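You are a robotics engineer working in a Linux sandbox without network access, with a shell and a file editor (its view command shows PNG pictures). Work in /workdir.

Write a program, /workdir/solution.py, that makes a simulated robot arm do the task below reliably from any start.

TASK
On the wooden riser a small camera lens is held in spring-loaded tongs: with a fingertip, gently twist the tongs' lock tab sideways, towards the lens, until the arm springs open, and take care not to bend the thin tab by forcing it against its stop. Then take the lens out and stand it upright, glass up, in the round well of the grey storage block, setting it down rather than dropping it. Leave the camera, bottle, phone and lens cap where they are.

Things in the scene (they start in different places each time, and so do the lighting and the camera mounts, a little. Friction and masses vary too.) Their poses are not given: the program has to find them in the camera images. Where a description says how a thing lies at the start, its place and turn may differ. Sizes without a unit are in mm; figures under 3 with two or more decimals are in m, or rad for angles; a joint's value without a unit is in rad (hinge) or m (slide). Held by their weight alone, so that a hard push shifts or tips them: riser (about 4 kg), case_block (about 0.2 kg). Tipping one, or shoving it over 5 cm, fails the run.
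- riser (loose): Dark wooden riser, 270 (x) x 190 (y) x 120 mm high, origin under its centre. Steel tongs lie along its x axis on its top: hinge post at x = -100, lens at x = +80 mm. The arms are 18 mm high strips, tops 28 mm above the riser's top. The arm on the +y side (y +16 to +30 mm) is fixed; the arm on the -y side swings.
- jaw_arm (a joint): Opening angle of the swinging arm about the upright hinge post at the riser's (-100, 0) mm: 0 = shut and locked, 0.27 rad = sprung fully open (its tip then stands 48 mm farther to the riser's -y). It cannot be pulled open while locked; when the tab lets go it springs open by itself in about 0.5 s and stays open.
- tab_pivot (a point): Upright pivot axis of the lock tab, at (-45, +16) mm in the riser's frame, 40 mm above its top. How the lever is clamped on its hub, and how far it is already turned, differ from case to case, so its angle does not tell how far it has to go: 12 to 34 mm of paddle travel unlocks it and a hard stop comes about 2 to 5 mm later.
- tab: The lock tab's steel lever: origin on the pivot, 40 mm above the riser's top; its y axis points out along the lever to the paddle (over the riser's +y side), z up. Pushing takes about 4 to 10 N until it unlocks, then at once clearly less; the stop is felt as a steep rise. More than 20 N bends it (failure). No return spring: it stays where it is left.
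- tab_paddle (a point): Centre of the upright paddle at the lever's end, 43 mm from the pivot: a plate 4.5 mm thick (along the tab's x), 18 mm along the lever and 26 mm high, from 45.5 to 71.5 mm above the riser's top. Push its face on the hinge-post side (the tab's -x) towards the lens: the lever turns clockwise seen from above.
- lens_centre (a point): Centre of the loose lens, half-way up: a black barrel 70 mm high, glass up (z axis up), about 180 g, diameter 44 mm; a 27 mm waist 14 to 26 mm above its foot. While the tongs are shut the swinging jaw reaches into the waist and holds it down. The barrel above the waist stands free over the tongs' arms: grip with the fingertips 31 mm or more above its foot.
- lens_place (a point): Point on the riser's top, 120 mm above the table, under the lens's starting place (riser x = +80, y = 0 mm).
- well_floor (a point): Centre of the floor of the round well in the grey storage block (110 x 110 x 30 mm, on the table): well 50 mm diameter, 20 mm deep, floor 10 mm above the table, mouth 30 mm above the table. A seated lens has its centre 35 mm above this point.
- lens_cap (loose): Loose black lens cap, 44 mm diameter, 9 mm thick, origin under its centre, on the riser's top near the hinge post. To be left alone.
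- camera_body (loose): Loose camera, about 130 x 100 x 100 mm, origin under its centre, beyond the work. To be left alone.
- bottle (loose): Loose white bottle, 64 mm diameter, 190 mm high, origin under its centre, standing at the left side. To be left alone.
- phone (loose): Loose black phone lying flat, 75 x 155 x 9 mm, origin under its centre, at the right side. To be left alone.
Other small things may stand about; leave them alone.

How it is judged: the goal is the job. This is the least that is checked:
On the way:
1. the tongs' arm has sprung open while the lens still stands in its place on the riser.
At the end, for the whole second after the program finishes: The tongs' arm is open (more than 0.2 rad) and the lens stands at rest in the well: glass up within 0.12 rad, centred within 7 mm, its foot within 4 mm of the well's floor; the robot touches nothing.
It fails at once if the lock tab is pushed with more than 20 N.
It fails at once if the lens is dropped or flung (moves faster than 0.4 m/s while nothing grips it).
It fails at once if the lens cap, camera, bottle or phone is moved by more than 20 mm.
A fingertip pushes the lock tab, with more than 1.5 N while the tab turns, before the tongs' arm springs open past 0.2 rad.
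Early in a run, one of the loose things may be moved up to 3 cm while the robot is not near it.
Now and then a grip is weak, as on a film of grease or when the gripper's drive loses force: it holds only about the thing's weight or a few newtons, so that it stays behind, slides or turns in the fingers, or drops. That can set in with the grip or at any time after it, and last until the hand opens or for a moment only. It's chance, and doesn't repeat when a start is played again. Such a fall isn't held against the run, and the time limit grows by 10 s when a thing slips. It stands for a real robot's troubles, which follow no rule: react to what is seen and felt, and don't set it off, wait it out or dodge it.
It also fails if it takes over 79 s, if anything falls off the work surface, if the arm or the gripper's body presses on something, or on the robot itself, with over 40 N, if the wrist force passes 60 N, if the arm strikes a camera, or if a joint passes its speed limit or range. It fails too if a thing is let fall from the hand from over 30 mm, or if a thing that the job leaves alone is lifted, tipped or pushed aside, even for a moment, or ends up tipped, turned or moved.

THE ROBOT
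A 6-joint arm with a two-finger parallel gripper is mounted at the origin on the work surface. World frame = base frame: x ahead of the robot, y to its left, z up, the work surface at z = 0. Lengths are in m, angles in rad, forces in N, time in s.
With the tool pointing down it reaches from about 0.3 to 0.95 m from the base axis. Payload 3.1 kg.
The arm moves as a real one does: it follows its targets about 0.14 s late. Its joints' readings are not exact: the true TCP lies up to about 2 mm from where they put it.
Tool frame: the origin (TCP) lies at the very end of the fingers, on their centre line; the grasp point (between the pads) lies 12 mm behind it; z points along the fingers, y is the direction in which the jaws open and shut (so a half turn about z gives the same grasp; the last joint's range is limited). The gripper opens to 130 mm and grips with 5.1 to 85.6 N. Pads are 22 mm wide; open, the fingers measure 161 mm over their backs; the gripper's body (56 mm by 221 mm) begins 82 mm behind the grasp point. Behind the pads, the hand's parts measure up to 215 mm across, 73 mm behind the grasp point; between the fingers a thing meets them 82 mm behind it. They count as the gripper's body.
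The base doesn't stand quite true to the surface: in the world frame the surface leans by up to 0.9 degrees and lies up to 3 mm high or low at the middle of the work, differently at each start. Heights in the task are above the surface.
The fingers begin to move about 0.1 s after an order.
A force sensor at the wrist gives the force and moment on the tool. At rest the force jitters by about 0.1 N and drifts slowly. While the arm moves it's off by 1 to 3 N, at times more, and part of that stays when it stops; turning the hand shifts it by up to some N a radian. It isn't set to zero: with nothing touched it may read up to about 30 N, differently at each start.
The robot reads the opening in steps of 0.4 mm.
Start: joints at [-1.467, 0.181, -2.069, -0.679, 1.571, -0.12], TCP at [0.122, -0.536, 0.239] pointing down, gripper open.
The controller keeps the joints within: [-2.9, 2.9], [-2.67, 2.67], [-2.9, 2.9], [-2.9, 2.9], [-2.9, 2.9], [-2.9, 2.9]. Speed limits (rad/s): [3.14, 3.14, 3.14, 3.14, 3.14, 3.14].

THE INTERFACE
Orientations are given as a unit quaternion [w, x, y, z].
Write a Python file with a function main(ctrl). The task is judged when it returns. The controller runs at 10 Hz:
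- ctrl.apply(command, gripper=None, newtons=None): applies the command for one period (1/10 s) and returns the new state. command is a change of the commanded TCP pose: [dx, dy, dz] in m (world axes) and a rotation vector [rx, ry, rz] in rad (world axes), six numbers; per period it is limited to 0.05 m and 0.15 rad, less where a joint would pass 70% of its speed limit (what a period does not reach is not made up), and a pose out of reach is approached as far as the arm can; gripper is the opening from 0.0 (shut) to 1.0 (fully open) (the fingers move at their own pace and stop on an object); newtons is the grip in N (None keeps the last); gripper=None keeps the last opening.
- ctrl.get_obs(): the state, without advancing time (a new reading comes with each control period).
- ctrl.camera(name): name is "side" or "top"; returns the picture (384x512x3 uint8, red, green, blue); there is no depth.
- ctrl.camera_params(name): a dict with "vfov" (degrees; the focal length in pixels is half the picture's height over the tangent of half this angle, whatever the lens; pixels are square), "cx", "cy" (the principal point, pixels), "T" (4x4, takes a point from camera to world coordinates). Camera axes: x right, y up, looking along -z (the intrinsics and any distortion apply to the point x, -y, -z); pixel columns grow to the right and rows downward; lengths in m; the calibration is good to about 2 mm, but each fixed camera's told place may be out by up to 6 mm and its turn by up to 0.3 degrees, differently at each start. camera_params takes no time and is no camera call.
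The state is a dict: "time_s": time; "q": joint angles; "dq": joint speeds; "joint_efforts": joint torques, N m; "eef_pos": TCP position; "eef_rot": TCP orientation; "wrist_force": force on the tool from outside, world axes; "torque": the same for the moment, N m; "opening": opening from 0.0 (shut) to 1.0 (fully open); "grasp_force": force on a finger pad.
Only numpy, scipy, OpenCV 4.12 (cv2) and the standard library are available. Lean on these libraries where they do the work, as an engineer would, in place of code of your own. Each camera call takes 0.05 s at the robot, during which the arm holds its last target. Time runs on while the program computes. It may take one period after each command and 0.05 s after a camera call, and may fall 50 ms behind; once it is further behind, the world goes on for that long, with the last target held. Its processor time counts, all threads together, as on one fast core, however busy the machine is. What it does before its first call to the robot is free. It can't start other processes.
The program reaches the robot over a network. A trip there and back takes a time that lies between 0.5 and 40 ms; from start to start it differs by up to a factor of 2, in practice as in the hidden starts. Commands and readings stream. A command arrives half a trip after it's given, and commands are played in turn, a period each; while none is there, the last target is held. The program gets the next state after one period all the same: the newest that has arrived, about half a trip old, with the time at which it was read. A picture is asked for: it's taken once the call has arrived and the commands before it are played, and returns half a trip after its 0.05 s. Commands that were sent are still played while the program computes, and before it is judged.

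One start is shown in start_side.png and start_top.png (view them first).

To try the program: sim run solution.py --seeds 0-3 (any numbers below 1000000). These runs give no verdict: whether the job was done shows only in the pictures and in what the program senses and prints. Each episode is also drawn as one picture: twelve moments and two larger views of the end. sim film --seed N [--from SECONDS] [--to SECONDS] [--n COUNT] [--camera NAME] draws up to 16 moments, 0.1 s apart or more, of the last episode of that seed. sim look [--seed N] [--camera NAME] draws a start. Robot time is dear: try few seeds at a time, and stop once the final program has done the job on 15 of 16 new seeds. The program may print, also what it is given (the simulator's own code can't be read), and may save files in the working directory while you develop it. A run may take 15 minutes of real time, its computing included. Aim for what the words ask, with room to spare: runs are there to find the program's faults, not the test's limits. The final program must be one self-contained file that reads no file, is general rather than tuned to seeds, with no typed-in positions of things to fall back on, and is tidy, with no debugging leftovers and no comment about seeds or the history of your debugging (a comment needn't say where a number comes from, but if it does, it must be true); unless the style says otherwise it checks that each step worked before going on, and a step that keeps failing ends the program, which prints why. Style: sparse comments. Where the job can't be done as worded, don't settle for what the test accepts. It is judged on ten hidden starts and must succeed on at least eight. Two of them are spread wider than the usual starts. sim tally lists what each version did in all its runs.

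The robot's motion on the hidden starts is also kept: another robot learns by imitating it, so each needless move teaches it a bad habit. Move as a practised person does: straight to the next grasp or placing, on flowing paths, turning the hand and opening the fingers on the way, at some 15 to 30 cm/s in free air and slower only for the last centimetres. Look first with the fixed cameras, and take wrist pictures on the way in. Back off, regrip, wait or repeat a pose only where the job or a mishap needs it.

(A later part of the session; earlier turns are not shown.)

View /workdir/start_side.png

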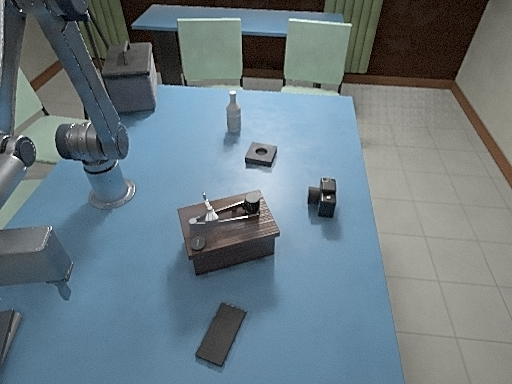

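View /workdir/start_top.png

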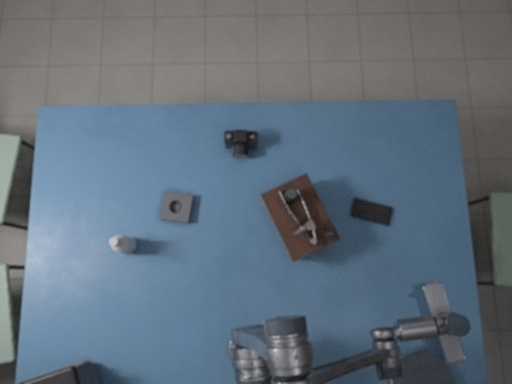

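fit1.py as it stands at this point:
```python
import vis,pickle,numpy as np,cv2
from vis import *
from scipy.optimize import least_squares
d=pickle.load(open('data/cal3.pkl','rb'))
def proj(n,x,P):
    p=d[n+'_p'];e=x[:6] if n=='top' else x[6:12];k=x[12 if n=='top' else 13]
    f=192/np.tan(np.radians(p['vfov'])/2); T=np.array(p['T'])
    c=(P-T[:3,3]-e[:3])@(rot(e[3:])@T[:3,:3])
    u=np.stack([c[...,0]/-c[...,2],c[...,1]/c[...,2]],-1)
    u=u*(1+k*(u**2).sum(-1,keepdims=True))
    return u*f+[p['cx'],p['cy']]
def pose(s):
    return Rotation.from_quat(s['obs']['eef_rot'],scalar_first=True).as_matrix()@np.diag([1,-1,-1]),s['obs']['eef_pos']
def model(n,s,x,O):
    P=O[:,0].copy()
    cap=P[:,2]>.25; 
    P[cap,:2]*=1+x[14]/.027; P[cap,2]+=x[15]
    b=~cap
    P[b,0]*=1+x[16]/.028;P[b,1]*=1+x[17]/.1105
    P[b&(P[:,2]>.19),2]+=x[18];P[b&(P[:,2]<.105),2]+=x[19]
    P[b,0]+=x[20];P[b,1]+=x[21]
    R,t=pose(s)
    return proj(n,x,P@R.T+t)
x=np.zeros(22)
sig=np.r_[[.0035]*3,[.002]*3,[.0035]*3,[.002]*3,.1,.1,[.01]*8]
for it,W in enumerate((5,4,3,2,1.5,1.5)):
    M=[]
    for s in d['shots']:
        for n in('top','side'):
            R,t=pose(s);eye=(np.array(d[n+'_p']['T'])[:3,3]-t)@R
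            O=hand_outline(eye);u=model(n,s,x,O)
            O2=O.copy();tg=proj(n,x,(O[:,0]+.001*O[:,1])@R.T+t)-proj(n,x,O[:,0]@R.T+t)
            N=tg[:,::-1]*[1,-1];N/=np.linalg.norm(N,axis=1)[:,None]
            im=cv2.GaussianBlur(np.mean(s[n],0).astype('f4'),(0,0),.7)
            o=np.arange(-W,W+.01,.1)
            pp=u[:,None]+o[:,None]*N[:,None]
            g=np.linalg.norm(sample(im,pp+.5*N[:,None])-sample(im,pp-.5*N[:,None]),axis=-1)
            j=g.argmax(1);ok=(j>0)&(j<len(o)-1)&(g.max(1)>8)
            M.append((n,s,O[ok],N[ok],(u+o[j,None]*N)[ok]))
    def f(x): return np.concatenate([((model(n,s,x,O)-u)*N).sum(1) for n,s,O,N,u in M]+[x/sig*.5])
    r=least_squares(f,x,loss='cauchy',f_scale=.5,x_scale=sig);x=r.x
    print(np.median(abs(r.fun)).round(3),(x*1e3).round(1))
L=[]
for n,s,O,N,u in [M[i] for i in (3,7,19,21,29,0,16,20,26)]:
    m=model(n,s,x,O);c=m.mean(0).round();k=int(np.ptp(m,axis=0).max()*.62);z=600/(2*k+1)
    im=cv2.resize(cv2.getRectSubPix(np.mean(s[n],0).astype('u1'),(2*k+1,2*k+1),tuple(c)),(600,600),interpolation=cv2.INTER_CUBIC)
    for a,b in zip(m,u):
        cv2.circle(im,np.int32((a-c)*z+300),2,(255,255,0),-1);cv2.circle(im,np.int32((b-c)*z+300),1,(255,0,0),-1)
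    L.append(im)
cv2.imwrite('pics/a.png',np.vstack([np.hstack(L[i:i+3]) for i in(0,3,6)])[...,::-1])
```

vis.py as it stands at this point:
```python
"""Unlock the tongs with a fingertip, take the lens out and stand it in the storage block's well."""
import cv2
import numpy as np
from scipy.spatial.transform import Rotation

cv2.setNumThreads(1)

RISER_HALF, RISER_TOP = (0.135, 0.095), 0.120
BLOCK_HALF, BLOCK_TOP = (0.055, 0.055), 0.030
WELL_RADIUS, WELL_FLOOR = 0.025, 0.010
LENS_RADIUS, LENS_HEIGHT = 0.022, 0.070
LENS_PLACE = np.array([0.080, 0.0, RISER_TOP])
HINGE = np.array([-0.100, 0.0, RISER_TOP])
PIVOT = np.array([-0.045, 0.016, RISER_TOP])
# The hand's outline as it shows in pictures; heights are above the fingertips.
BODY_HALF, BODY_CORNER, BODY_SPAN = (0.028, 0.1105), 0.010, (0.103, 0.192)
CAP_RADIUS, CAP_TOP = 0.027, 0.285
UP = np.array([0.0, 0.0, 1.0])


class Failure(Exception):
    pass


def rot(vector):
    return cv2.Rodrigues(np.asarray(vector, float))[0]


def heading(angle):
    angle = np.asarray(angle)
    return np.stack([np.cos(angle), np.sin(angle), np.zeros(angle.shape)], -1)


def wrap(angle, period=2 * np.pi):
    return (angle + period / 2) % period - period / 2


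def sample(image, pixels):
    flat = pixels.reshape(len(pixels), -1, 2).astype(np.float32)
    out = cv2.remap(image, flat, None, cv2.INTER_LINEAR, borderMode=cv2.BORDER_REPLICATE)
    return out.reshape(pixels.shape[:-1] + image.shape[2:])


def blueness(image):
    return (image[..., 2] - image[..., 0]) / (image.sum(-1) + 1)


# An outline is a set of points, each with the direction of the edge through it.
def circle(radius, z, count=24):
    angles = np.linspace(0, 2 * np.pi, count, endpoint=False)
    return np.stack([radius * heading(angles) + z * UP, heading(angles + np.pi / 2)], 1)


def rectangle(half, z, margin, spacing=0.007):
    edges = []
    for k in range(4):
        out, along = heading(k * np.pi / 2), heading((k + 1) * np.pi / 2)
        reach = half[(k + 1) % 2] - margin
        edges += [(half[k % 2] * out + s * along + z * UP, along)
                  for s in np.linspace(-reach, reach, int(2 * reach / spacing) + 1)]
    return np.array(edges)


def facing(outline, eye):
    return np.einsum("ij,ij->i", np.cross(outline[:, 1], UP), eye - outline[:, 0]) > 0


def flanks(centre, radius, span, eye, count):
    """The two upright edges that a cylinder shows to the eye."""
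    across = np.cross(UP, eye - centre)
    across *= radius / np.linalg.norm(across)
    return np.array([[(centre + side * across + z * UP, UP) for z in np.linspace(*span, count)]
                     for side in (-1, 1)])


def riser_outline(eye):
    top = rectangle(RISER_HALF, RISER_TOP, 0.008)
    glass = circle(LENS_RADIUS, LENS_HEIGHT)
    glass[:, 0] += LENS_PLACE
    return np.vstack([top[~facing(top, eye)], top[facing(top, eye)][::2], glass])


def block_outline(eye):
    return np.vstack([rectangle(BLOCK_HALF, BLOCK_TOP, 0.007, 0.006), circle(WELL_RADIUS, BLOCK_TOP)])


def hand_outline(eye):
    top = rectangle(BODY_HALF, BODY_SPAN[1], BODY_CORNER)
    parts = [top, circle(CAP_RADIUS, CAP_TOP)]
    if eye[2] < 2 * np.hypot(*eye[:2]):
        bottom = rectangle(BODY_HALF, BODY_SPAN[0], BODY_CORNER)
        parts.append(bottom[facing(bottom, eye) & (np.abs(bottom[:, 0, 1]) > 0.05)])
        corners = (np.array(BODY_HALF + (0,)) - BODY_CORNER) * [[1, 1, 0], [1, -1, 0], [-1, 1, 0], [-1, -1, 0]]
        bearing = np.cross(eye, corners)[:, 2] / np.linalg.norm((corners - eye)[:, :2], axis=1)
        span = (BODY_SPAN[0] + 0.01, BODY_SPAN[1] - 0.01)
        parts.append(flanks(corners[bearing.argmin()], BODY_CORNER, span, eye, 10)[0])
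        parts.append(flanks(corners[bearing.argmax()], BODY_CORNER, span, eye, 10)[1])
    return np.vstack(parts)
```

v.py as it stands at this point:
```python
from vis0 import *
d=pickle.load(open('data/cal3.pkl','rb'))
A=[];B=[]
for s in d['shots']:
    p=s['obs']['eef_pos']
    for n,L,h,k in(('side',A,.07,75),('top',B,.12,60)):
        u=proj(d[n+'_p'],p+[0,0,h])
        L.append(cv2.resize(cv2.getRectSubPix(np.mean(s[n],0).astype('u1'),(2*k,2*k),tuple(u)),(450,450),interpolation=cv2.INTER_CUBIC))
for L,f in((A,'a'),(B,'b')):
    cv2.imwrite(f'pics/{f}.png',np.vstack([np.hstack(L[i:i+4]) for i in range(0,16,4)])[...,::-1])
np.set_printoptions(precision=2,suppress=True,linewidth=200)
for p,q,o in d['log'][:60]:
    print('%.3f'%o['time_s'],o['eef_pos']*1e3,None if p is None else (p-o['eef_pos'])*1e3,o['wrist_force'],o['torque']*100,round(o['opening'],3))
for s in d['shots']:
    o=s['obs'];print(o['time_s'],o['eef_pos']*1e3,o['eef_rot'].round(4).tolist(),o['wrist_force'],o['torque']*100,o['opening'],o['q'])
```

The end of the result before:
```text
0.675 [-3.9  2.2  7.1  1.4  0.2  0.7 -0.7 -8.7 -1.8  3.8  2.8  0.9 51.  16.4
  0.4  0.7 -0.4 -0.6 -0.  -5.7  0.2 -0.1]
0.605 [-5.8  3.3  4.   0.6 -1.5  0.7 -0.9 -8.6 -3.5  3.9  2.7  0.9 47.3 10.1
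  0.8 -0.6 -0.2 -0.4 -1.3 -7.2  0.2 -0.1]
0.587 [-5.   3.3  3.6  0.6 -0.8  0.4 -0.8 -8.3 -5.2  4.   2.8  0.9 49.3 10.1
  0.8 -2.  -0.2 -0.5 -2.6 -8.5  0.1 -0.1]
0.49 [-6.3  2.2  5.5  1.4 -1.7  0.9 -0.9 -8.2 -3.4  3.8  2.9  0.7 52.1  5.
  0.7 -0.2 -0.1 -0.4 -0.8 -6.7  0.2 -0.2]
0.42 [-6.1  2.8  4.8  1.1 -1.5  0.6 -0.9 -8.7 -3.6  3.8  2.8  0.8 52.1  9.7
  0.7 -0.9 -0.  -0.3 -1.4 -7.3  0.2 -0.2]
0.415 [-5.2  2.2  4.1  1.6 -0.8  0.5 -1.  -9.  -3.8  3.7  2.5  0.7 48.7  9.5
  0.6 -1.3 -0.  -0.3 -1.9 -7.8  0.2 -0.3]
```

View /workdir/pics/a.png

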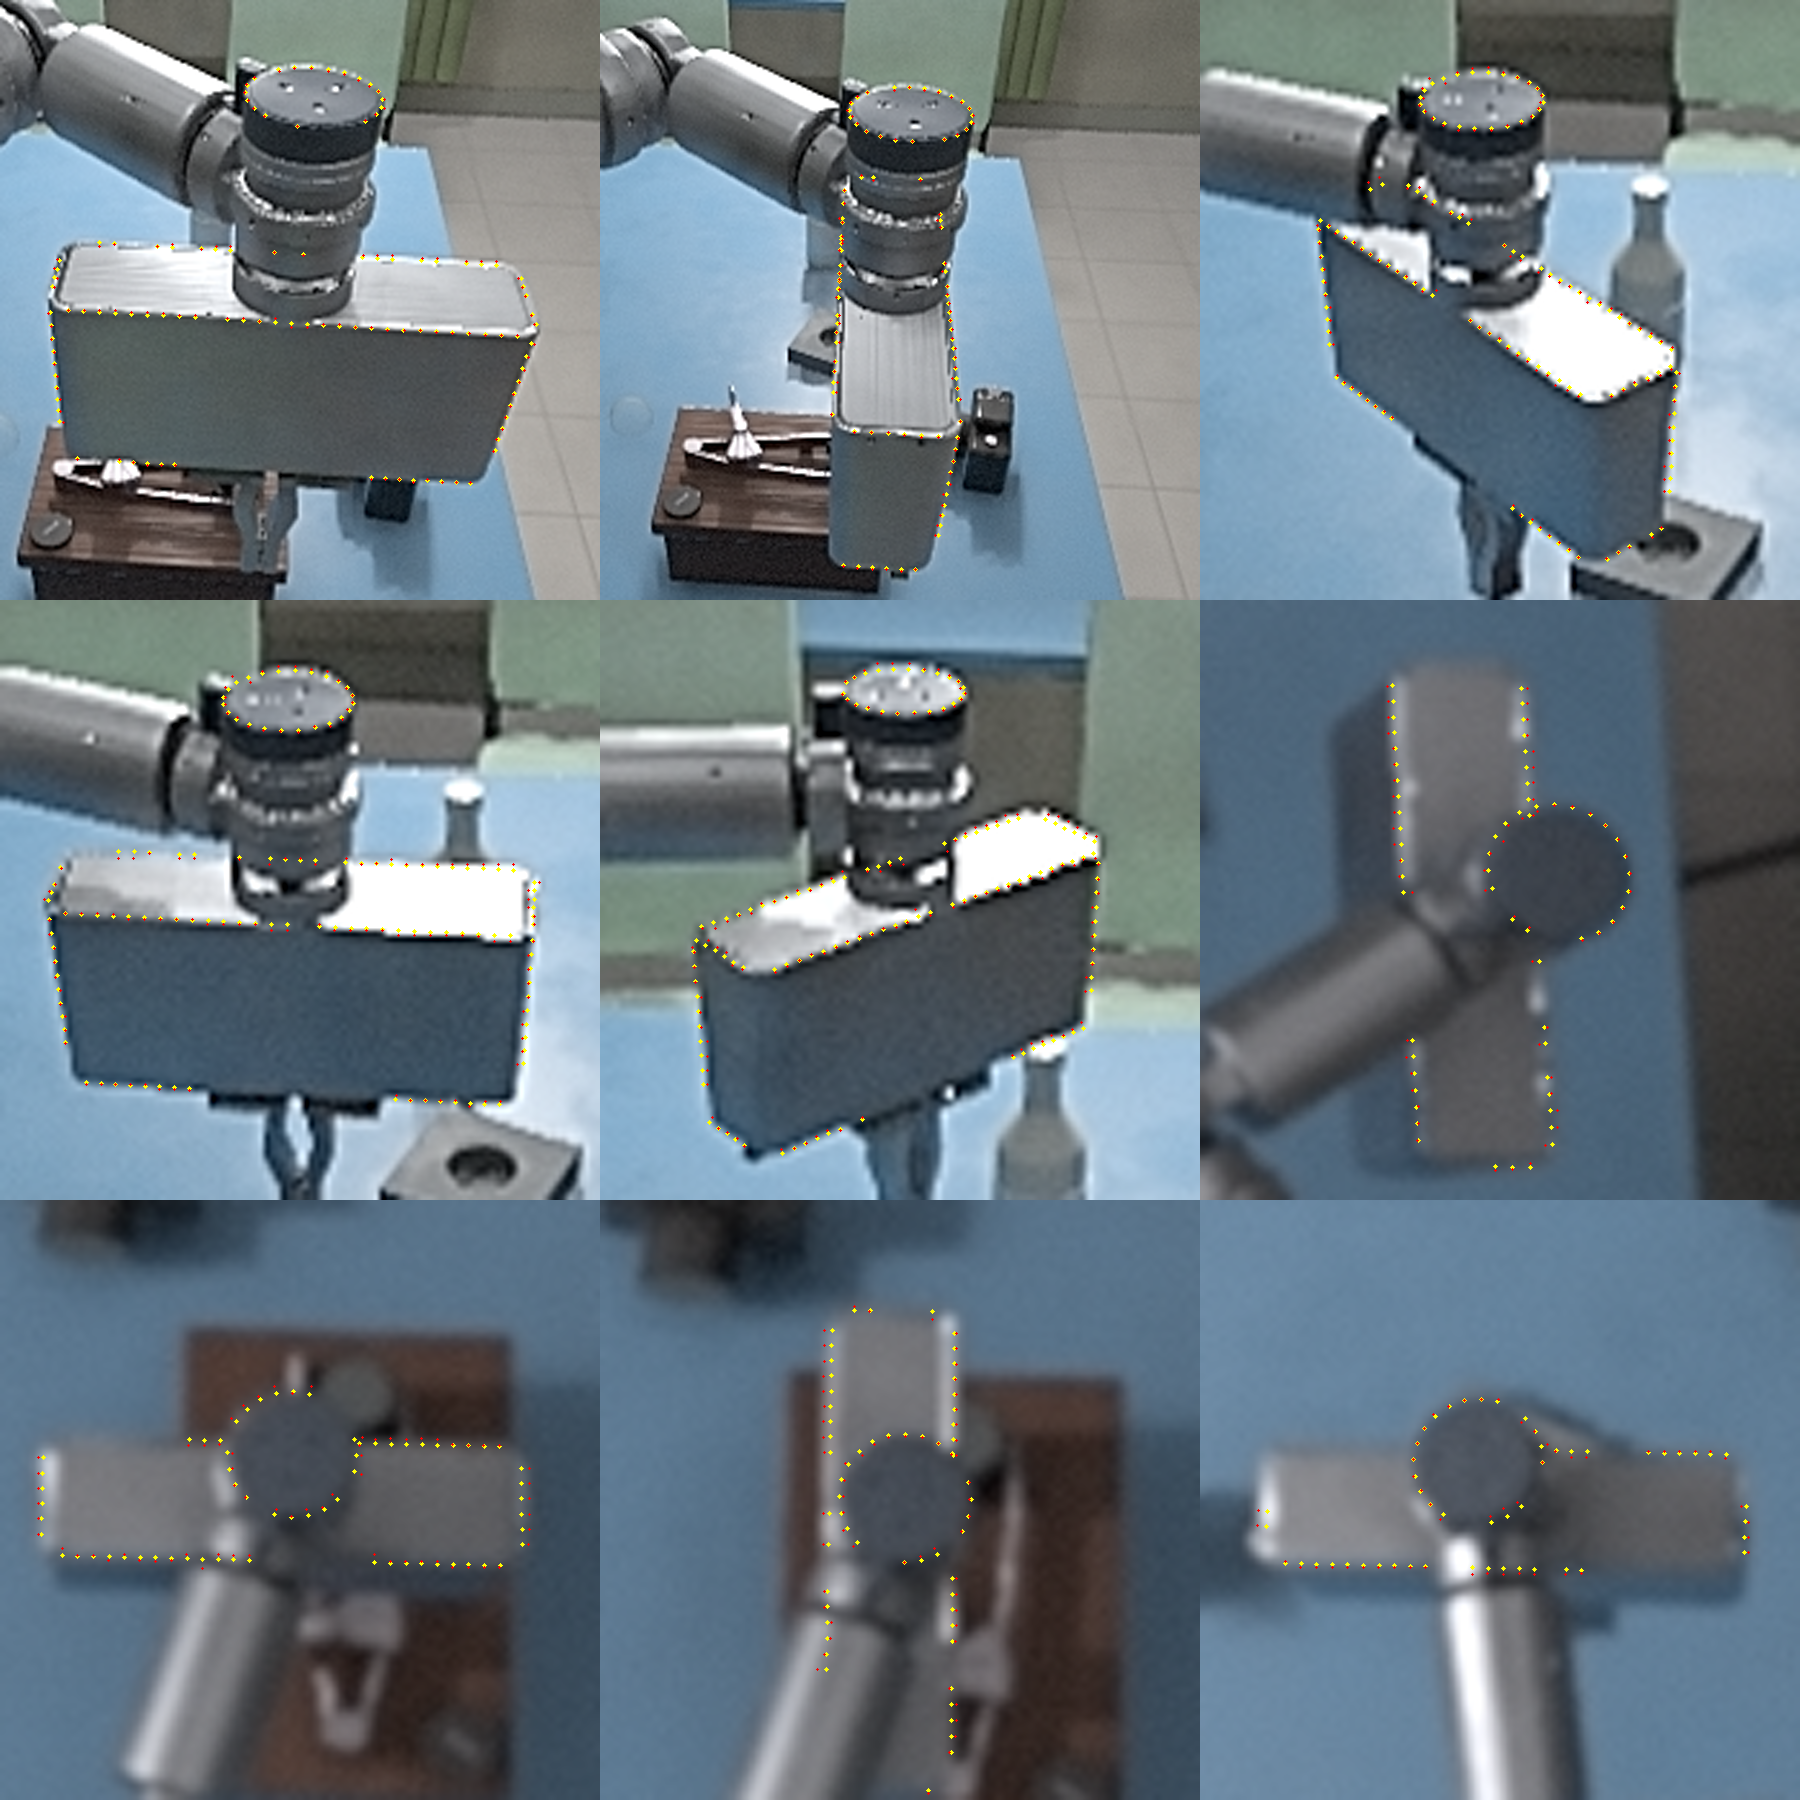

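```bash
cd /workdir; cat > dist.py <<'E'
import pickle,glob,cv2,numpy as np
from vis import *
from scipy.optimize import least_squares
for n in('top','side'):
  out=[]
  for f in sorted(glob.glob('data/s*.pkl')):
    d=pickle.load(open(f,'rb'));p=d[n+'_p'];F=192/np.tan(np.radians(p['vfov'])/2);c=np.array([p['cx'],p['cy']])
    im=cv2.GaussianBlur(np.mean(d[n],0).astype('f4'),(0,0),.8);b=blueness(im)
    m=cv2.morphologyEx((b>.07).astype('u1'),cv2.MORPH_OPEN,np.ones((5,5)))
    C=max(cv2.findContours(m,0,1)[0],key=cv2.contourArea)
    H=cv2.approxPolyDP(cv2.convexHull(C),3,True)[:,0].astype(float)
    L=[]
    for a,e in zip(H,np.roll(H,1,0)):
        l=np.linalg.norm(a-e)
        if l<180 or min(a[1],e[1])>375 or max(a[0],e[0])<6: continue
        if n=='side' and min(a[0],e[0])<300: continue
        t=(e-a)/l;N=np.array([t[1],-t[0]]);u=a+np.arange(8,l-8,2)[:,None]*t;o=np.arange(-5,5,.1)
        pp=u[:,None]+o[:,None]*N;g=np.linalg.norm(sample(im,pp+.7*N)-sample(im,pp-.7*N),axis=-1)**4
        L.append((u+(g@o/g.sum(1))[:,None]*N-c)/F)
    def r(k):
        R=[]
        for u in L:
            v=u/(1+k[0]*(u**2).sum(1,keepdims=True));v=v-v.mean(0);N=np.linalg.svd(v,full_matrices=False)[2][1];N=N*np.sign(N[abs(N).argmax()]);R.append(v@N*F)
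        return np.concatenate(R)
    if L:
        s=least_squares(r,[0.],loss='cauchy',f_scale=.3);out.append(s.x[0]);print(n,len(L),s.x.round(3),np.median(abs(s.fun)).round(2),p['vfov'],p['cx'],p['cy'])
  print(np.median(out))
E
python3 dist.py
```

```text
top 2 [-0.008] 0.11 45.63462429328834 253.75124742372293 186.02582898193393
top 3 [0.003] 0.1 45.63462429328834 253.75124742372293 186.02582898193393
top 3 [-0.006] 0.1 45.63462429328834 253.75124742372293 186.02582898193393
top 2 [0.007] 0.14 45.63462429328834 253.75124742372293 186.02582898193393
top 3 [0.] 0.09 45.63462429328834 253.75124742372293 186.02582898193393
top 2 [-0.012] 0.07 45.63462429328834 253.75124742372293 186.02582898193393
top 2 [0.005] 0.09 45.63462429328834 253.75124742372293 186.02582898193393
top 2 [0.011] 0.07 45.63462429328834 253.75124742372293 186.02582898193393
top 3 [-0.012] 0.09 45.63462429328834 253.75124742372293 186.02582898193393
top 3 [-0.004] 0.1 45.63462429328834 253.75124742372293 186.02582898193393
top 2 [0.006] 0.08 45.63462429328834 253.75124742372293 186.02582898193393
top 2 [-0.009] 0.11 45.63462429328834 253.75124742372293 186.02582898193393
top 2 [-0.01] 0.1 45.63462429328834 253.75124742372293 186.02582898193393
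top 1 [-0.004] 0.1 45.63462429328834 253.75124742372293 186.02582898193393
top 2 [-0.009] 0.11 45.63462429328834 253.75124742372293 186.02582898193393
top 3 [-0.005] 0.1 45.63462429328834 253.75124742372293 186.02582898193393
top 1 [-0.007] 0.08 45.63462429328834 253.75124742372293 186.02582898193393
top 2 [-0.001] 0.1 45.63462429328834 253.75124742372293 186.02582898193393
-0.004385229317229075
side 1 [-0.019] 0.18 58.157309639346686 261.32080314378436 187.1131804705553
side 1 [0.043] 0.08 58.157309639346686 261.32080314378436 187.1131804705553
side 1 [-0.012] 0.08 58.157309639346686 261.32080314378436 187.1131804705553
side 1 [-0.011] 0.05 58.157309639346686 261.32080314378436 187.1131804705553
side 1 [-0.016] 0.1 58.157309639346686 261.32080314378436 187.1131804705553
side 1 [0.049] 0.17 58.157309639346686 261.32080314378436 187.1131804705553
side 1 [-0.009] 0.06 58.157309639346686 261.32080314378436 187.1131804705553
side 1 [-0.013] 0.16 58.157309639346686 261.32080314378436 187.1131804705553
side 1 [-0.022] 0.11 58.157309639346686 261.32080314378436 187.1131804705553
side 1 [0.02] 0.23 58.157309639346686 261.32080314378436 187.1131804705553
side 1 [-0.023] 0.22 58.157309639346686 261.32080314378436 187.1131804705553
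side 1 [-0.012] 0.11 58.157309639346686 261.32080314378436 187.1131804705553
side 1 [0.01] 0.12 58.157309639346686 261.32080314378436 187.1131804705553
side 1 [0.056] 0.24 58.157309639346686 261.32080314378436 187.1131804705553
side 1 [0.054] 0.28 58.157309639346686 261.32080314378436 187.1131804705553
side 1 [0.077] 0.21 58.157309639346686 261.32080314378436 187.1131804705553
side 1 [0.05] 0.23 58.157309639346686 261.32080314378436 187.1131804705553
side 1 [-0.016] 0.13 58.157309639346686 261.32080314378436 187.1131804705553
-0.010228157418642584
```

```bash
cd /workdir; sed -i 's/u=u\*(1+k\*(u\*\*2).sum(-1,keepdims=True))/u=u*(1+k)/; s/,.1,.1,\[.01\]/,.005,.005,[.01]/; s/(5,4,3,2,1.5,1.5)/(5,4,3,2,1.5,1.5,1.5,1.5)/' fit1.py; python3 fit1.py | tail -4
cat >> vis.py <<'E'


class Picture:
    def __init__(self, name, image):
        self.name = name
        self.raw = image.astype(np.float32)
        self.smooth = cv2.GaussianBlur(self.raw, (0, 0), 0.7)

    def contrast(self, pixels, normals):
        step = sample(self.smooth, pixels + 0.6 * normals) - sample(self.smooth, pixels - 0.6 * normals)
        return np.sqrt(np.einsum("...i,...i", step, step))


class Scene:
    """Kalman filter over the cameras' errors, the surface's lean and the places of riser and block."""

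    SLOTS = {"top": slice(0, 7), "side": slice(7, 14), "surface": slice(14, 17),
             "riser": slice(17, 20), "block": slice(20, 23)}

    def __init__(self, params):
        self.params = params
        self.x = np.zeros(23)
        camera = [0.0035] * 3 + [0.0025] * 3 + [0.002]
        self.cov = np.diag(np.square(camera + camera + [0.0025, 0.008, 0.008] + [0.0] * 6))
        self.middle = np.zeros(2)

    def camera(self, name, x=None):
        error = (self.x if x is None else x)[self.SLOTS[name]]
        told = self.params[name]
        pose = np.asarray(told["T"])
        focal = 192 / np.tan(np.radians(told["vfov"]) / 2) * (1 + error[6])
        return rot(error[3:6]) @ pose[:3, :3], pose[:3, 3] + error[:3], focal, (told["cx"], told["cy"])

    def project(self, name, points, x=None):
        turn, eye, focal, centre = self.camera(name, x)
        local = (points - eye) @ turn
        return local[..., :2] / local[..., 2:] * (-focal, focal) + centre

    def on_surface(self, place, x=None):
        """Frame of a thing that stands at place = (x, y, yaw)."""
        height, slope_x, slope_y = (self.x if x is None else x)[self.SLOTS["surface"]]
        z = height + (place[:2] - self.middle) @ (slope_x, slope_y)
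        return rot([slope_y, -slope_x, 0]) @ rot(place[2] * UP), np.array([place[0], place[1], z])

    def frame(self, thing, x=None):
        return self.on_surface((self.x if x is None else x)[self.SLOTS[thing]], x)

    def point(self, thing, local):
        turn, origin = self.frame(thing)
        return local @ turn.T + origin

    def yaw(self, thing):
        return self.x[self.SLOTS[thing]][2]

    def put(self, thing, place):
        slot = self.SLOTS[thing]
        self.x[slot] = place
        self.cov[slot, :] = self.cov[:, slot] = 0
        self.cov[slot, slot] = np.diag(np.square([0.008, 0.008, 0.06]))

    def plan_view(self, picture, z, step):
        """The picture laid out on a level plane over the arm's reach, with each cell's place."""
        xs, ys = np.meshgrid(np.arange(0.2, 1.0, step), np.arange(-0.7, 0.7, step), indexing="ij")
        grid = np.stack([xs, ys, np.full_like(xs, z)], -1)
        return sample(picture.smooth, self.project(picture.name, grid)), grid[..., :2]

    def fit(self, picture, frame, outline_for, hidden=None):
        """Match an outline to the picture's edges and update the filter; says if it matched."""
        name = picture.name
        turn, origin = frame(self.x)
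        outline = outline_for((self.camera(name)[1] - origin) @ turn)

        def pixels(local, x):
            turn, origin = frame(x)
            return self.project(name, local @ turn.T + origin, x)

        start = pixels(outline[:, 0], self.x)
        keep = np.all((start > 6) & (start < (505, 377)), 1)
        if hidden is not None:
            keep &= sample(hidden, start) == 0
        if keep.sum() < max(20, 0.3 * len(keep)):
            return False
        outline, start = outline[keep], start[keep]
        normals = (pixels(outline[:, 0] + 0.001 * outline[:, 1], self.x) - start)[:, ::-1] * (1, -1)
        normals /= np.linalg.norm(normals, axis=1, keepdims=True)
        jac = np.stack([pixels(outline[:, 0], self.x + d) - start for d in 1e-5 * np.eye(len(self.x))], -1) / 1e-5

        # Each picture gets a small shift of its own, so that no single one is trusted too far.
        size = len(self.x)
        prior = np.zeros((size + 2, size + 2))
        prior[:size, :size], prior[size:, size:] = self.cov + 1e-14 * np.eye(size), 0.2 ** 2 * np.eye(2)
        model = np.hstack([np.einsum("ni,nij->nj", normals, jac), normals])
        information = np.linalg.inv(prior)

        mean_jac = jac.mean(0)
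        spread = mean_jac @ self.cov @ mean_jac.T + 0.3 * np.eye(2)
        reach = min(3 * np.sqrt(spread.diagonal().max()), 9)
        shifts = np.mgrid[-reach:reach:0.5, -reach:reach:0.5].reshape(2, -1).T
        offsets = np.arange(-15, 15.01, 0.125)
        profile = picture.contrast(start[:, None] + offsets[:, None] * normals[:, None], normals[:, None])
        rows = np.arange(len(start))
        merit = profile / (profile + 25)
        score = merit[rows, np.rint((shifts @ normals.T + 15) * 8).astype(int)].mean(1)
        score -= 0.004 * np.einsum("ni,ij,nj->n", shifts, np.linalg.inv(spread), shifts)
        expected = normals @ shifts[score.argmax()]

        peaks = np.zeros_like(profile)
        peaks[:, 1:-1] = profile[:, 1:-1] * ((profile[:, 1:-1] >= profile[:, :-2]) & (profile[:, 1:-1] > profile[:, 2:]))
        for window in (1.5, 1.0, 1.0):
            best = (peaks * np.exp(-0.5 * ((offsets - expected[:, None]) / window) ** 2)).argmax(1)
            found, strength = offsets[best], peaks[rows, best]
            for _ in range(3):
                miss = found - expected
                weight = strength / (strength + 15) / (1 + (miss / (0.7 * window)) ** 2) ** 2 / 0.8 ** 2
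                cov = np.linalg.inv(information + model.T * weight @ model)
                change = cov @ (model.T @ (weight * found))
                expected = model @ change
        share = np.mean((np.abs(found - expected) < 0.8) & (strength > 7))
        self.dbg = (name, share, start + expected[:, None] * normals, start + found[:, None] * normals, change @ information @ change)
        if share < 0.45:
            return False
        self.x, self.cov = self.x + change[:size], cov[:size, :size]
        return True

    def fit_thing(self, picture, thing, hidden=None):
        outline = riser_outline if thing == "riser" else block_outline
        return self.fit(picture, lambda x: self.frame(thing, x), outline, hidden)

    def fit_hand(self, picture, turn, tcp):
        """The hand's pose is known, so seeing it corrects the camera."""
        return self.fit(picture, lambda x: (turn * (1, -1, -1), tcp), hand_outline)

    def hull(self, name, *solids):
        mask = np.zeros((384, 512), np.uint8)
        for points in solids:
            corners = cv2.convexHull(np.int32(self.project(name, points).round()))
            cv2.fillConvexPoly(mask, corners, 255)
        return mask


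def box(half, span):
    return np.array([(sx * half[0], sy * half[1], z) for sx in (-1, 1) for sy in (-1, 1) for z in span])


def find_riser(scene, top):
    view, places = scene.plan_view(top, RISER_TOP, 0.004)
    wood = cv2.morphologyEx(np.uint8(blueness(view) < -0.04), cv2.MORPH_CLOSE, np.ones((7, 7)))
    wood = cv2.morphologyEx(wood, cv2.MORPH_OPEN, np.ones((3, 3)))
    options = []
    for contour in cv2.findContours(wood, cv2.RETR_EXTERNAL, cv2.CHAIN_APPROX_SIMPLE)[0]:
        centre, size, angle = cv2.minAreaRect(np.float32(places[contour[:, 0, 1], contour[:, 0, 0]]))
        misfit = np.abs(np.sort(size)[::-1] - 2 * np.array(RISER_HALF)).sum()
        options.append((misfit, *centre, np.radians(angle + 90 * (size[0] < size[1]))))
    if not options or min(options)[0] > 0.08:
        raise Failure("the riser is not in view")
    _, x, y, yaw = min(options)

    # The steel hinge end is brighter than the same patch would be at the lens's end.
    def steel(yaw):
        patch = rectangle((0.008, 0.008), 0.04, 0.0, 0.004)[:, 0] + PIVOT * (1, -0.5, 1)
        return sample(top.smooth, scene.project("top", patch @ rot(yaw * UP).T + (x, y, 0)))[:, 2].mean()

    return np.array([x, y, wrap(max((yaw, yaw + np.pi), key=steel))])


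def find_block(scene, top):
    """Look for a grey square on the blue table with a dark round well in it."""
    step = 0.004
    view, places = scene.plan_view(top, BLOCK_TOP, step)
    blue, light = blueness(view), np.log(view.mean(-1) + 5)
    table = np.median(blue)
    grey = np.clip(1.3 - np.abs(blue - 0.02) / (0.7 * table), 0, 1).astype(np.float32)
    u, v = np.mgrid[-20:21, -20:21] * step

    def mean_over(image, region):
        return cv2.filter2D(image, -1, np.float32(region / region.sum()))

    radius = np.hypot(u, v)
    ring = (radius > 0.032) & (radius < 0.05)
    level = mean_over(light, ring)
    unevenness = np.sqrt(np.maximum(mean_over(light ** 2, ring) - level ** 2, 0))
    well = np.clip(level - mean_over(light, radius < 0.023), -0.3, 0.3)
    score = mean_over(grey, ring) - mean_over(grey, (radius > 0.07) & (radius < 0.08)) + 2 * well - 3 * unevenness
    cell = np.unravel_index(score.argmax(), score.shape)
    scene.dbgb=(score[cell], score[np.hypot(*(places-places[cell]).transpose(2,0,1))>.06].max())
    if score[cell] < 0.6:
        raise Failure("the storage block is not in view")
    patch = cv2.getRectSubPix(grey, (41, 41), (float(cell[1]), float(cell[0])))
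    corners = (radius > 0.055) & (radius < 0.075)
    yaw = np.angle(-np.sum((patch * np.exp(4j * np.arctan2(v, u)))[corners])) / 4
    return np.array([*places[cell], yaw])


def lever_direction(angle):
    return heading(np.asarray(angle) + np.pi / 2)


def ridge(scene, picture, lines, across):
    """How much brighter than their surroundings lines in the riser's frame are, as steel is on wood."""
    def blue(points):
        return sample(picture.smooth, scene.project(picture.name, scene.point("riser", points)))[..., 2]
    return blue(lines) - (blue(lines + across) + blue(lines - across)) / 2


def lever_angle(scene, top):
    """Turn of the lever from the riser's y axis, anticlockwise."""
    angles = np.radians(np.arange(-60, 60, 0.5))
    along = lever_direction(angles)[:, None]
    radii = np.arange(0.014, 0.050, 0.002)[:, None]
    lines = PIVOT + radii * along + np.where(radii < 0.035, 0.042, 0.066) * UP
    return angles[ridge(scene, top, lines, 0.008 * np.cross(along, UP)).mean(1).argmax()]
E
sed -i 's/(0.103, 0.192)/(0.094, 0.189)/; s/CAP_TOP = 0.027, 0.285/CAP_TOP = 0.0275, 0.2825/' vis.py
cat > t1.py <<'E'
from vis import *
import pickle,glob,time
np.set_printoptions(precision=1,suppress=True,linewidth=200)
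def crop(pic,dbg,S=300):
    m,u=dbg[2:4];c=((m.max(0)+m.min(0))/2).round();k=int(np.ptp(m,axis=0).max()*.62);z=S/(2*k+1)
    im=cv2.resize(cv2.getRectSubPix(pic.raw,(2*k+1,2*k+1),tuple(c)),(S,S),interpolation=cv2.INTER_CUBIC)*1.3
    for a,b in zip(m,u):
        cv2.circle(im,np.int32((b-c)*z+S/2),1,(255,0,0),-1);cv2.circle(im,np.int32((a-c)*z+S/2),1,(255,255,0),-1)
    return im.clip(0,255).astype('u1')
if __name__=='__main__':
  rows=[]
  for f in sorted(glob.glob('data/s*.pkl')):
    d=pickle.load(open(f,'rb'));t0=time.process_time()
    sc=Scene({n:d[n+'_p'] for n in('top','side')});P={n:Picture(n,d[n][0]) for n in('top','side')}
    r=find_riser(sc,P['top']);b=find_block(sc,P['top']);sc.put('riser',r);sc.put('block',b);sc.middle=(r[:2]+b[:2])/2
    R=Rotation.from_quat(d['obs']['eef_rot'],scalar_first=True).as_matrix();L=[];s=''
    for th,n in(('riser','top'),('block','top'),('hand','top'),('riser','side'),('block','side'),('hand','side')):
        hid=sc.hull(n,sc.point('riser',box((.14,.1),(0,.125)))) if th=='block' else None
        ok=sc.fit_hand(P[n],R,d['obs']['eef_pos']) if th=='hand' else sc.fit_thing(P[n],th,hid)
        s+=' %d/%.2f/%.0f'%(ok,sc.dbg[1],sc.dbg[4]);L.append(crop(P[n],sc.dbg))
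    print(f[5:8],s,np.array(sc.dbgb).round(2).tolist(),'lever %.1f'%np.degrees(lever_angle(sc,P['top'])),sc.x[14:17]*1e3,(sc.x[17:]-np.r_[r,b])*1e3,'%.2f'%(time.process_time()-t0))
    rows.append(np.hstack(L))
  for i,k in enumerate('abc'):cv2.imwrite(f'pics/{k}.png',np.vstack(rows[6*i:6*i+6])[...,::-1])
E
OMP_NUM_THREADS=1 python3 t1.py
```

View /workdir/pics/b.png

```text
0.417 [  5.8  -2.4 -38.9   5.8  -0.2   1.4  -1.1  -6.   -1.1   1.8   3.    0.5
 -33.8  -5.6   0.6   2.9  -0.   -0.3   2.4  -4.    0.1  -0.1]
0.41 [  6.2  -2.2 -39.6   5.7   0.1   1.5  -1.   -6.1  -1.2   1.9   3.    0.5
 -34.4  -5.2   0.6   2.7  -0.   -0.3   2.2  -4.1   0.2  -0.1]
s00  1/0.85/1 1/0.84/0 1/0.74/1 1/0.91/2 1/0.95/5 1/0.87/6 [1.3899999856948853, 0.5299999713897705] lever 3.5 [-4.3 -1.7  1. ] [ 0.3  3.9  3.5  1.  -1.  13.7] 0.12
s01  1/0.78/0 1/0.98/0 1/0.64/3 1/0.92/4 1/0.99/1 1/0.63/16 [1.340000033378601, 0.3799999952316284] lever 5.5 [-7.4 -1.8  5.8] [ 5.5 -8.9 -5.7  5.6 -8.   2.2] 0.11
s02  1/0.87/0 1/0.78/0 1/0.72/4 1/0.91/1 1/0.98/2 1/0.82/6 [0.9599999785423279, 0.6700000166893005] lever 27.5 [-4.4  5.2  0.2] [-2.4  5.5  1.1 -2.4  3.4  4.8] 0.11
s03  1/0.64/0 1/0.92/0 1/0.61/5 1/0.89/8 1/0.97/5 0/0.32/9 [1.350000023841858, 0.7200000286102295] lever 18.0 [-3.6  6.1 -1.5] [ 2.8  9.7 -4.   3.3  7.9  5.4] 0.12
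s04  1/0.87/1 1/0.78/0 1/0.62/3 1/0.91/2 1/0.99/2 1/0.70/2 [1.3700000047683716, 0.6299999952316284] lever 13.5 [-2.1 -1.8 -3.8] [ 5.3  4.1  0.9  6.8 -0.3  0.9] 0.11
s05  1/0.83/2 1/0.77/0 1/0.63/1 1/0.92/2 1/0.92/12 1/0.58/12 [1.2899999618530273, 0.5299999713897705] lever 10.5 [-7.3  3.3 13. ] [12.1 -1.   5.8  4.1  5.   9.9] 0.12
s06  1/0.84/1 1/0.79/0 1/0.60/1 1/0.94/2 1/0.97/1 1/0.64/8 [1.3700000047683716, 0.4699999988079071] lever 24.0 [-3.4 -0.1 -6.2] [ 4.5  5.5 -7.7  4.4  0.7  5.1] 0.12
s07  1/0.88/0 1/0.93/0 1/0.70/2 1/0.91/2 1/0.95/8 1/0.72/12 [1.25, 0.47999998927116394] lever 6.5 [-6.4  2.   8.9] [  5.4   2.7   4.4   1.5   8.3 -12.4] 0.09
s08  1/0.82/1 1/0.85/0 1/0.72/3 1/0.87/2 1/0.97/3 1/0.80/10 [1.3799999952316284, 0.5899999737739563] lever 5.0 [-5.5 -0.6 -4.1] [  7.6   5.9 -11.3   5.5   0.6  -2.4] 0.09
s09  1/0.85/1 1/0.91/0 1/0.73/1 1/0.74/2 1/0.98/2 1/0.64/2 [1.3700000047683716, 0.44999998807907104] lever 6.5 [-3.4  2.3  4.6] [ -2.5   1.6   2.4  -3.8  -0.4 -10.2] 0.09
s10  1/0.86/1 1/0.75/0 1/0.61/1 1/0.90/4 1/0.90/3 1/0.72/9 [1.4199999570846558, 0.5299999713897705] lever 12.0 [-4.2 -4.1  1.9] [ 4.2  4.3 -5.6  4.1 -3.3 -2. ] 0.10
s11  1/0.91/1 1/0.71/0 1/0.55/3 1/0.91/2 1/0.93/3 1/0.66/16 [1.399999976158142, 0.4000000059604645] lever 8.5 [-6.7  4.4 -6. ] [ 9.1  4.2  1.3 10.  -0.7 15.3] 0.10
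s12  1/0.91/1 1/0.92/0 1/0.80/0 1/0.77/2 1/0.93/3 1/0.69/12 [1.309999942779541, 0.46000000834465027] lever 20.0 [-5.1  4.2  6.6] [ 3.1 -3.8 13.9 -0.9 -2.9 10.8] 0.10
s13  1/0.86/0 1/0.73/0 1/0.69/1 1/0.93/3 1/0.98/2 0/0.43/10 [1.2599999904632568, 0.4300000071525574] lever 5.5 [-0.8  1.7  1.6] [ -4.9   1.4 -16.8  -2.8   2.2  -8.3] 0.10
s14  1/0.88/0 1/0.97/0 1/0.54/0 1/0.90/6 1/0.98/0 1/0.62/11 [1.3200000524520874, 0.5] lever 27.5 [-6.5  9.7 -1.1] [  6.4  -1.    2.5   3.3  -1.8 -16.7] 0.09
s15  1/0.83/1 1/0.80/0 1/0.68/0 1/0.90/1 1/0.89/6 0/0.35/7 [1.409999966621399, 0.4399999976158142] lever 8.5 [-2.  -2.6 -0.8] [ 5.1  3.6 -2.7 -1.  -1.6  3.7] 0.09
s16  1/0.83/1 1/0.73/0 1/0.62/7 1/0.92/4 1/0.94/1 1/0.77/3 [1.3700000047683716, 0.49000000953674316] lever 1.5 [-3.   4.  -6.4] [  7.3   5.9 -17.4   4.6   9.3 -11.2] 0.09
s17  1/0.88/0 1/0.73/0 1/0.68/4 1/0.92/1 1/0.90/6 1/0.86/15 [1.399999976158142, 0.4699999988079071] lever 4.0 [-5.6  3.9  1.3] [ 8.6 -2.8 -0.5 11.7 -7.8  1.5] 0.09
```

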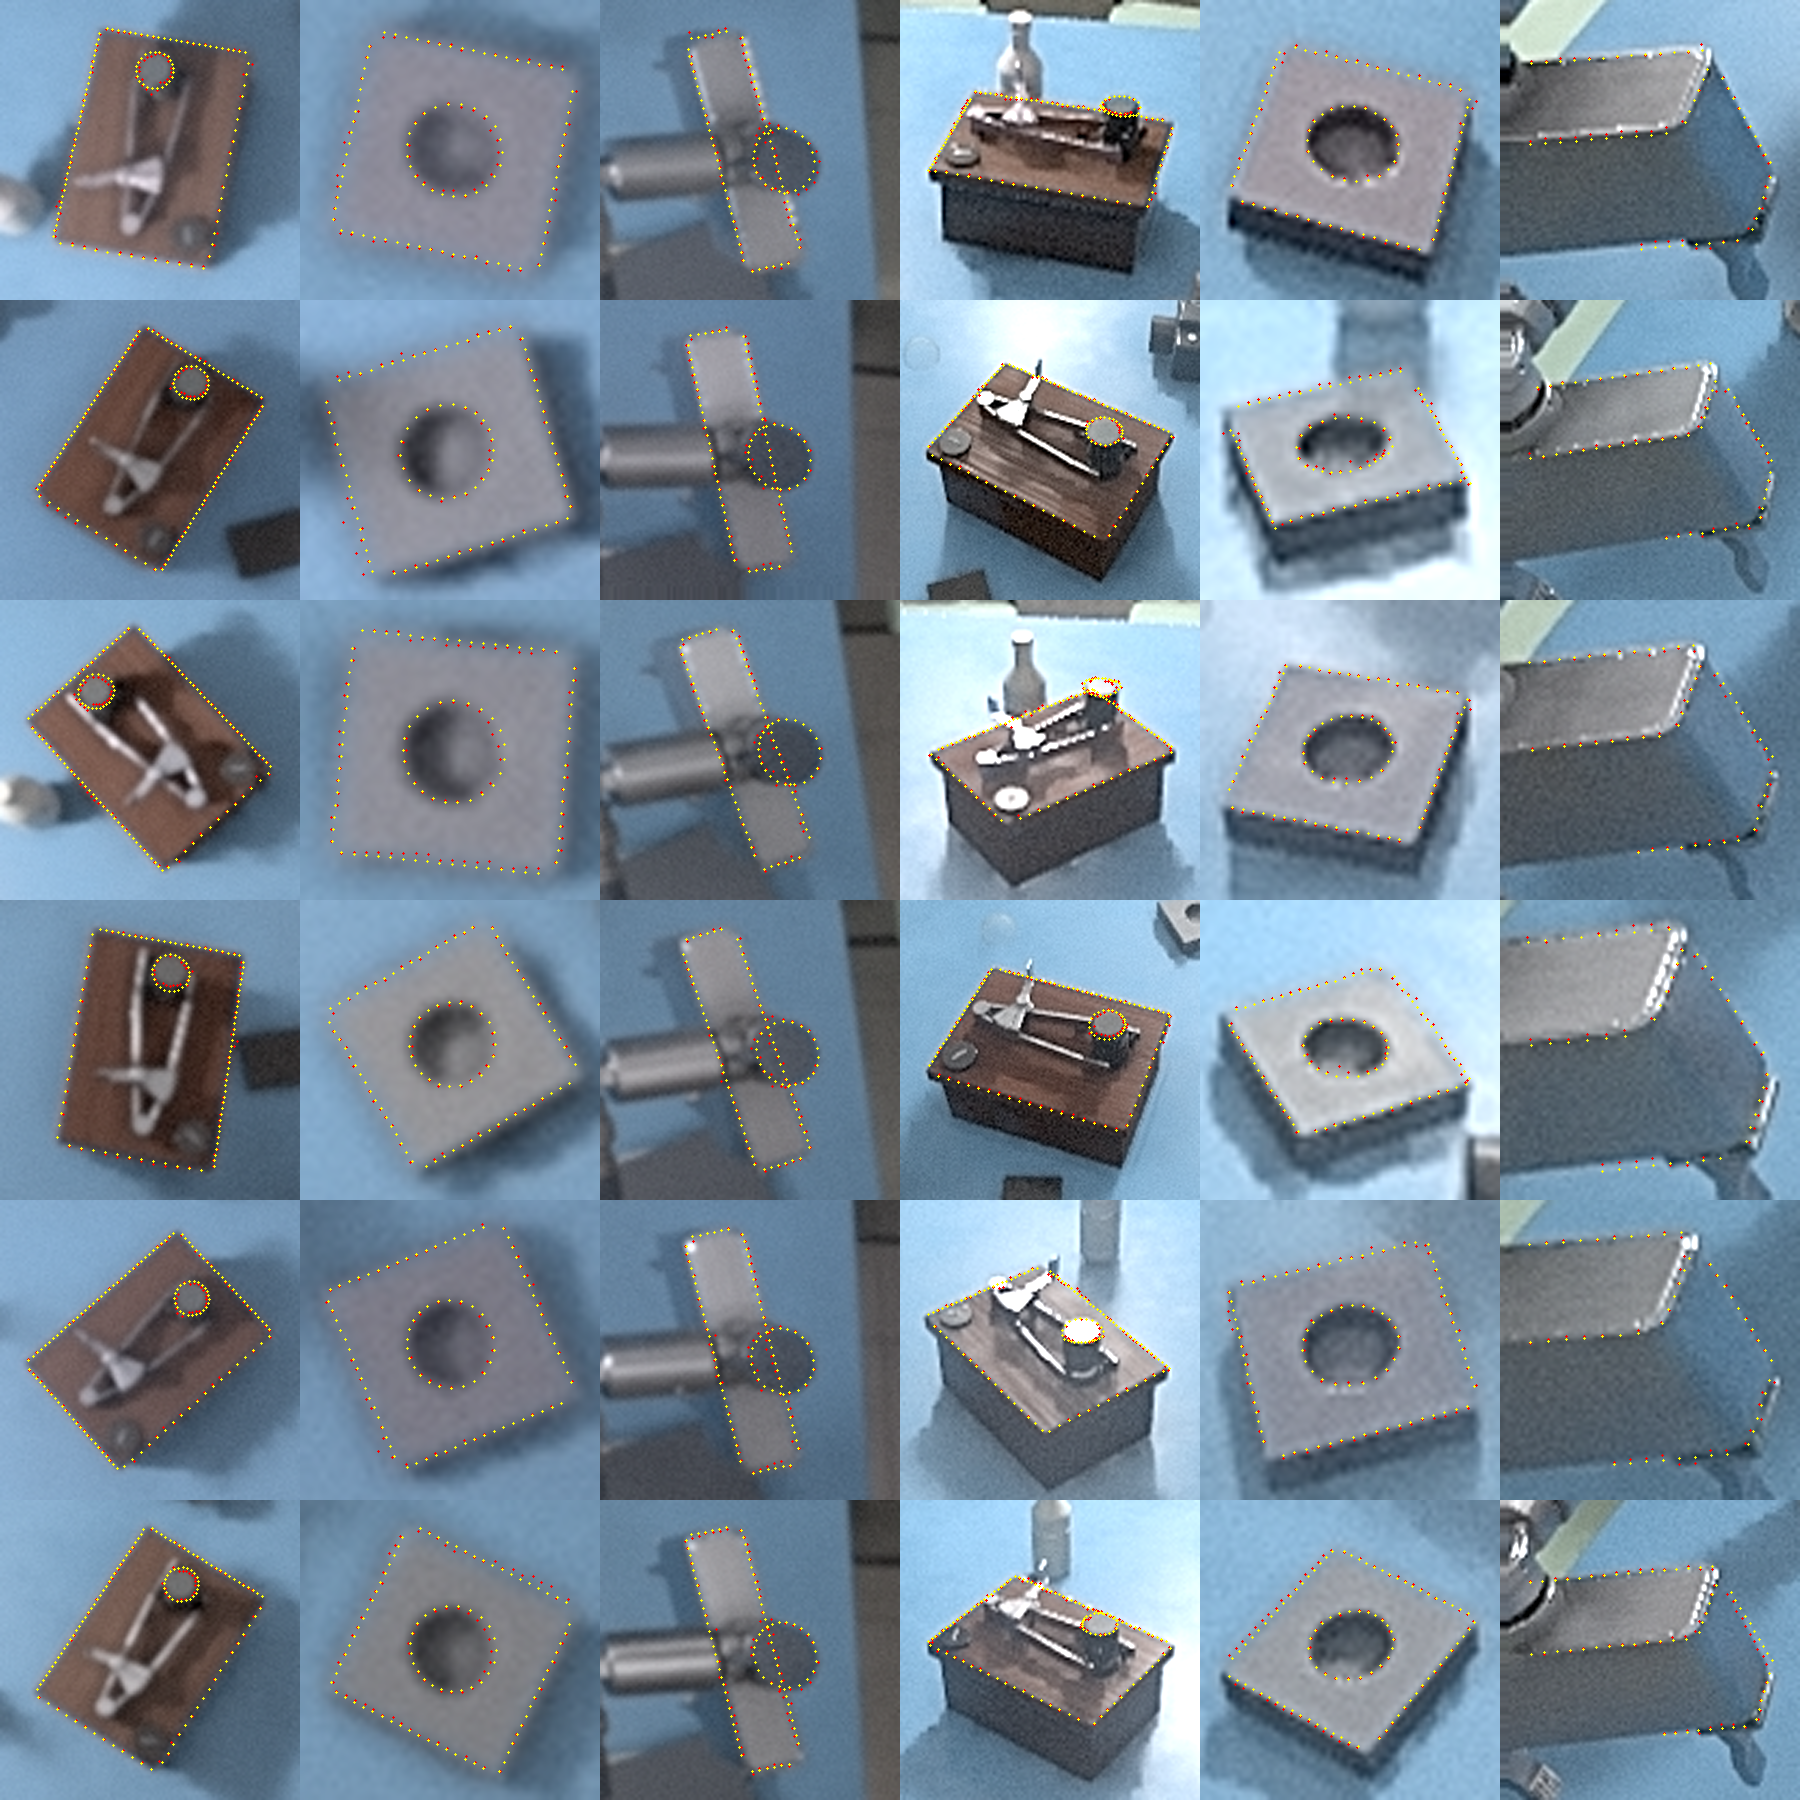

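```bash
cd /workdir; sed -i 's/(0.094, 0.189)/(0.0985, 0.1935)/; s/0.0275, 0.2825/0.0275, 0.287/' vis.py
cat > t2.py <<'E'
from vis import *
import pickle,glob
np.set_printoptions(precision=1,suppress=True,linewidth=200)
for seq in ((),('top',),('top','side')):
  X=[]
  for f in sorted(glob.glob('data/s*.pkl')):
    d=pickle.load(open(f,'rb'))
    sc=Scene({n:d[n+'_p'] for n in('top','side')});P={n:Picture(n,d[n][0]) for n in('top','side')}
    r=find_riser(sc,P['top']);b=find_block(sc,P['top']);sc.put('riser',r);sc.put('block',b);sc.middle=(r[:2]+b[:2])/2
    R=Rotation.from_quat(d['obs']['eef_rot'],scalar_first=True).as_matrix()
    for n in ('top','side'):
        for th in('riser','block'): sc.fit_thing(P[n],th)
    for n in seq: sc.fit_hand(P[n],R,d['obs']['eef_pos'])
    X.append(sc.x[:17])
  print(np.mean(X,0)*1e3,'\n',np.std(X,0)*1e3,'\n',np.sqrt(sc.cov.diagonal())*1e3)
d=pickle.load(open('data/cal3.pkl','rb'));s3=pickle.load(open('data/s03.pkl','rb'))
for s in d['shots']:
    sc=Scene({n:d[n+'_p'] for n in('top','side')});P={n:Picture(n,s3[n][0]) for n in('top','side')}
    r=find_riser(sc,P['top']);b=find_block(sc,P['top']);sc.put('riser',r);sc.put('block',b);sc.middle=(r[:2]+b[:2])/2
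    for n in ('top','side'):
        for th in('riser','block'): sc.fit_thing(P[n],th)
    R=Rotation.from_quat(s['obs']['eef_rot'],scalar_first=True).as_matrix()
    ok=[(sc.fit_hand(Picture(n,s[n][0]),R,s['obs']['eef_pos']),round(float(sc.dbg[1]),2),round(float(sc.dbg[4]))) for n in('top','side')]
    print(ok,sc.point('riser',LENS_PLACE)*1e3,sc.point('block',UP*.03)*1e3)
E
python3 t2.py
```

```text
[-0.4  0.1  1.8  0.   0.1  0.6 -1.   0.  -0.4  0.8  0.4  0.1 -0.6 -0.3 -1.3  0.8 -0.7] 
 [0.8 0.8 0.8 0.7 0.8 0.9 0.4 1.6 1.6 2.  1.2 0.9 1.2 0.5 0.9 3.4 5.3] 
 [ 3.   3.   3.1  1.9  1.9  2.3  1.8  2.9  3.   2.8  2.   2.3  2.2  1.9  2.2  5.2  4.7  3.1  3.4  5.6  3.   3.2 13.9]
[ 0.3  0.4  1.2  0.3 -0.3  0.6 -0.8  0.7 -0.   0.8  0.5 -0.2 -0.8 -0.2 -1.4  0.8 -0.4] 
 [1.7 1.7 1.1 1.2 1.1 1.2 0.5 1.5 1.6 2.  1.2 0.9 1.1 0.5 0.9 3.3 4.9] 
 [ 2.5  2.6  2.9  1.7  1.8  2.1  1.8  2.5  2.7  2.8  2.   2.2  2.1  1.9  2.2  5.2  4.5  2.1  2.1  5.6  1.8  1.8 13.9]
[ 0.1  0.5  0.7 -0.1 -0.8 -0.2 -0.5  2.1 -1.6 -1.8  1.2 -1.   0.2 -0.1 -3.4  1.6  0.2] 
 [1.7 1.7 1.2 1.3 1.3 1.2 0.5 1.4 1.9 2.1 1.5 0.9 1.4 0.5 1.9 3.5 5. ] 
 [ 2.5  2.6  2.7  1.7  1.7  2.   1.7  2.1  1.9  2.1  1.9  2.1  2.   1.9  1.7  5.2  4.4  1.7  2.   5.5  1.4  1.5 13.9]
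[(True, 0.49, 0), (True, 0.73, 11)] [ 616.7 -155.7  112.8] [575.3 208.8  22. ]
[(True, 0.51, 2), (True, 0.72, 14)] [ 615.3 -154.9  112.4] [573.7 209.3  22.3]
[(True, 0.6, 4), (True, 0.65, 17)] [ 615.5 -154.1  112.1] [574.  210.   22.4]
[(True, 0.53, 3), (True, 0.66, 12)] [ 614.7 -154.   112.7] [573.2 210.4  22.6]
[(True, 0.55, 0), (True, 0.76, 15)] [ 616.1 -156.1  113.5] [574.5 208.4  23.1]
[(True, 0.52, 0), (True, 0.7, 15)] [ 616.2 -155.4  113.3] [574.7 209.2  23.1]
[(True, 0.48, 0), (True, 0.66, 14)] [ 616.1 -155.2  113.2] [574.6 209.4  23. ]
[(True, 0.48, 3), (True, 0.56, 0)] [ 614.  -151.2  117.3] [572.9 212.9  26.1]
[(True, 0.6, 2), (True, 0.72, 10)] [ 615.3 -153.7  112.6] [573.8 211.3  21. ]
[(True, 0.67, 2), (True, 0.81, 10)] [ 614.6 -153.8  112.5] [572.8 211.1  21.1]
[(True, 0.56, 1), (True, 0.78, 9)] [ 615.3 -154.   112.8] [573.7 211.   21.4]
[(True, 0.69, 2), (True, 0.75, 13)] [ 617.5 -151.3  113.2] [576.2 214.3  21.1]
[(True, 0.71, 2), (True, 0.81, 6)] [ 614.4 -154.4  113.8] [572.7 210.6  21.7]
[(True, 0.56, 1), (True, 0.74, 4)] [ 614.9 -155.6  114.6] [573.3 209.2  22.5]
[(True, 0.59, 2), (True, 0.8, 8)] [ 614.4 -153.2  113.4] [572.7 212.2  21.2]
[(True, 0.59, 2), (True, 0.79, 6)] [ 614.7 -152.8  113.8] [573.1 212.5  21.7]
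```

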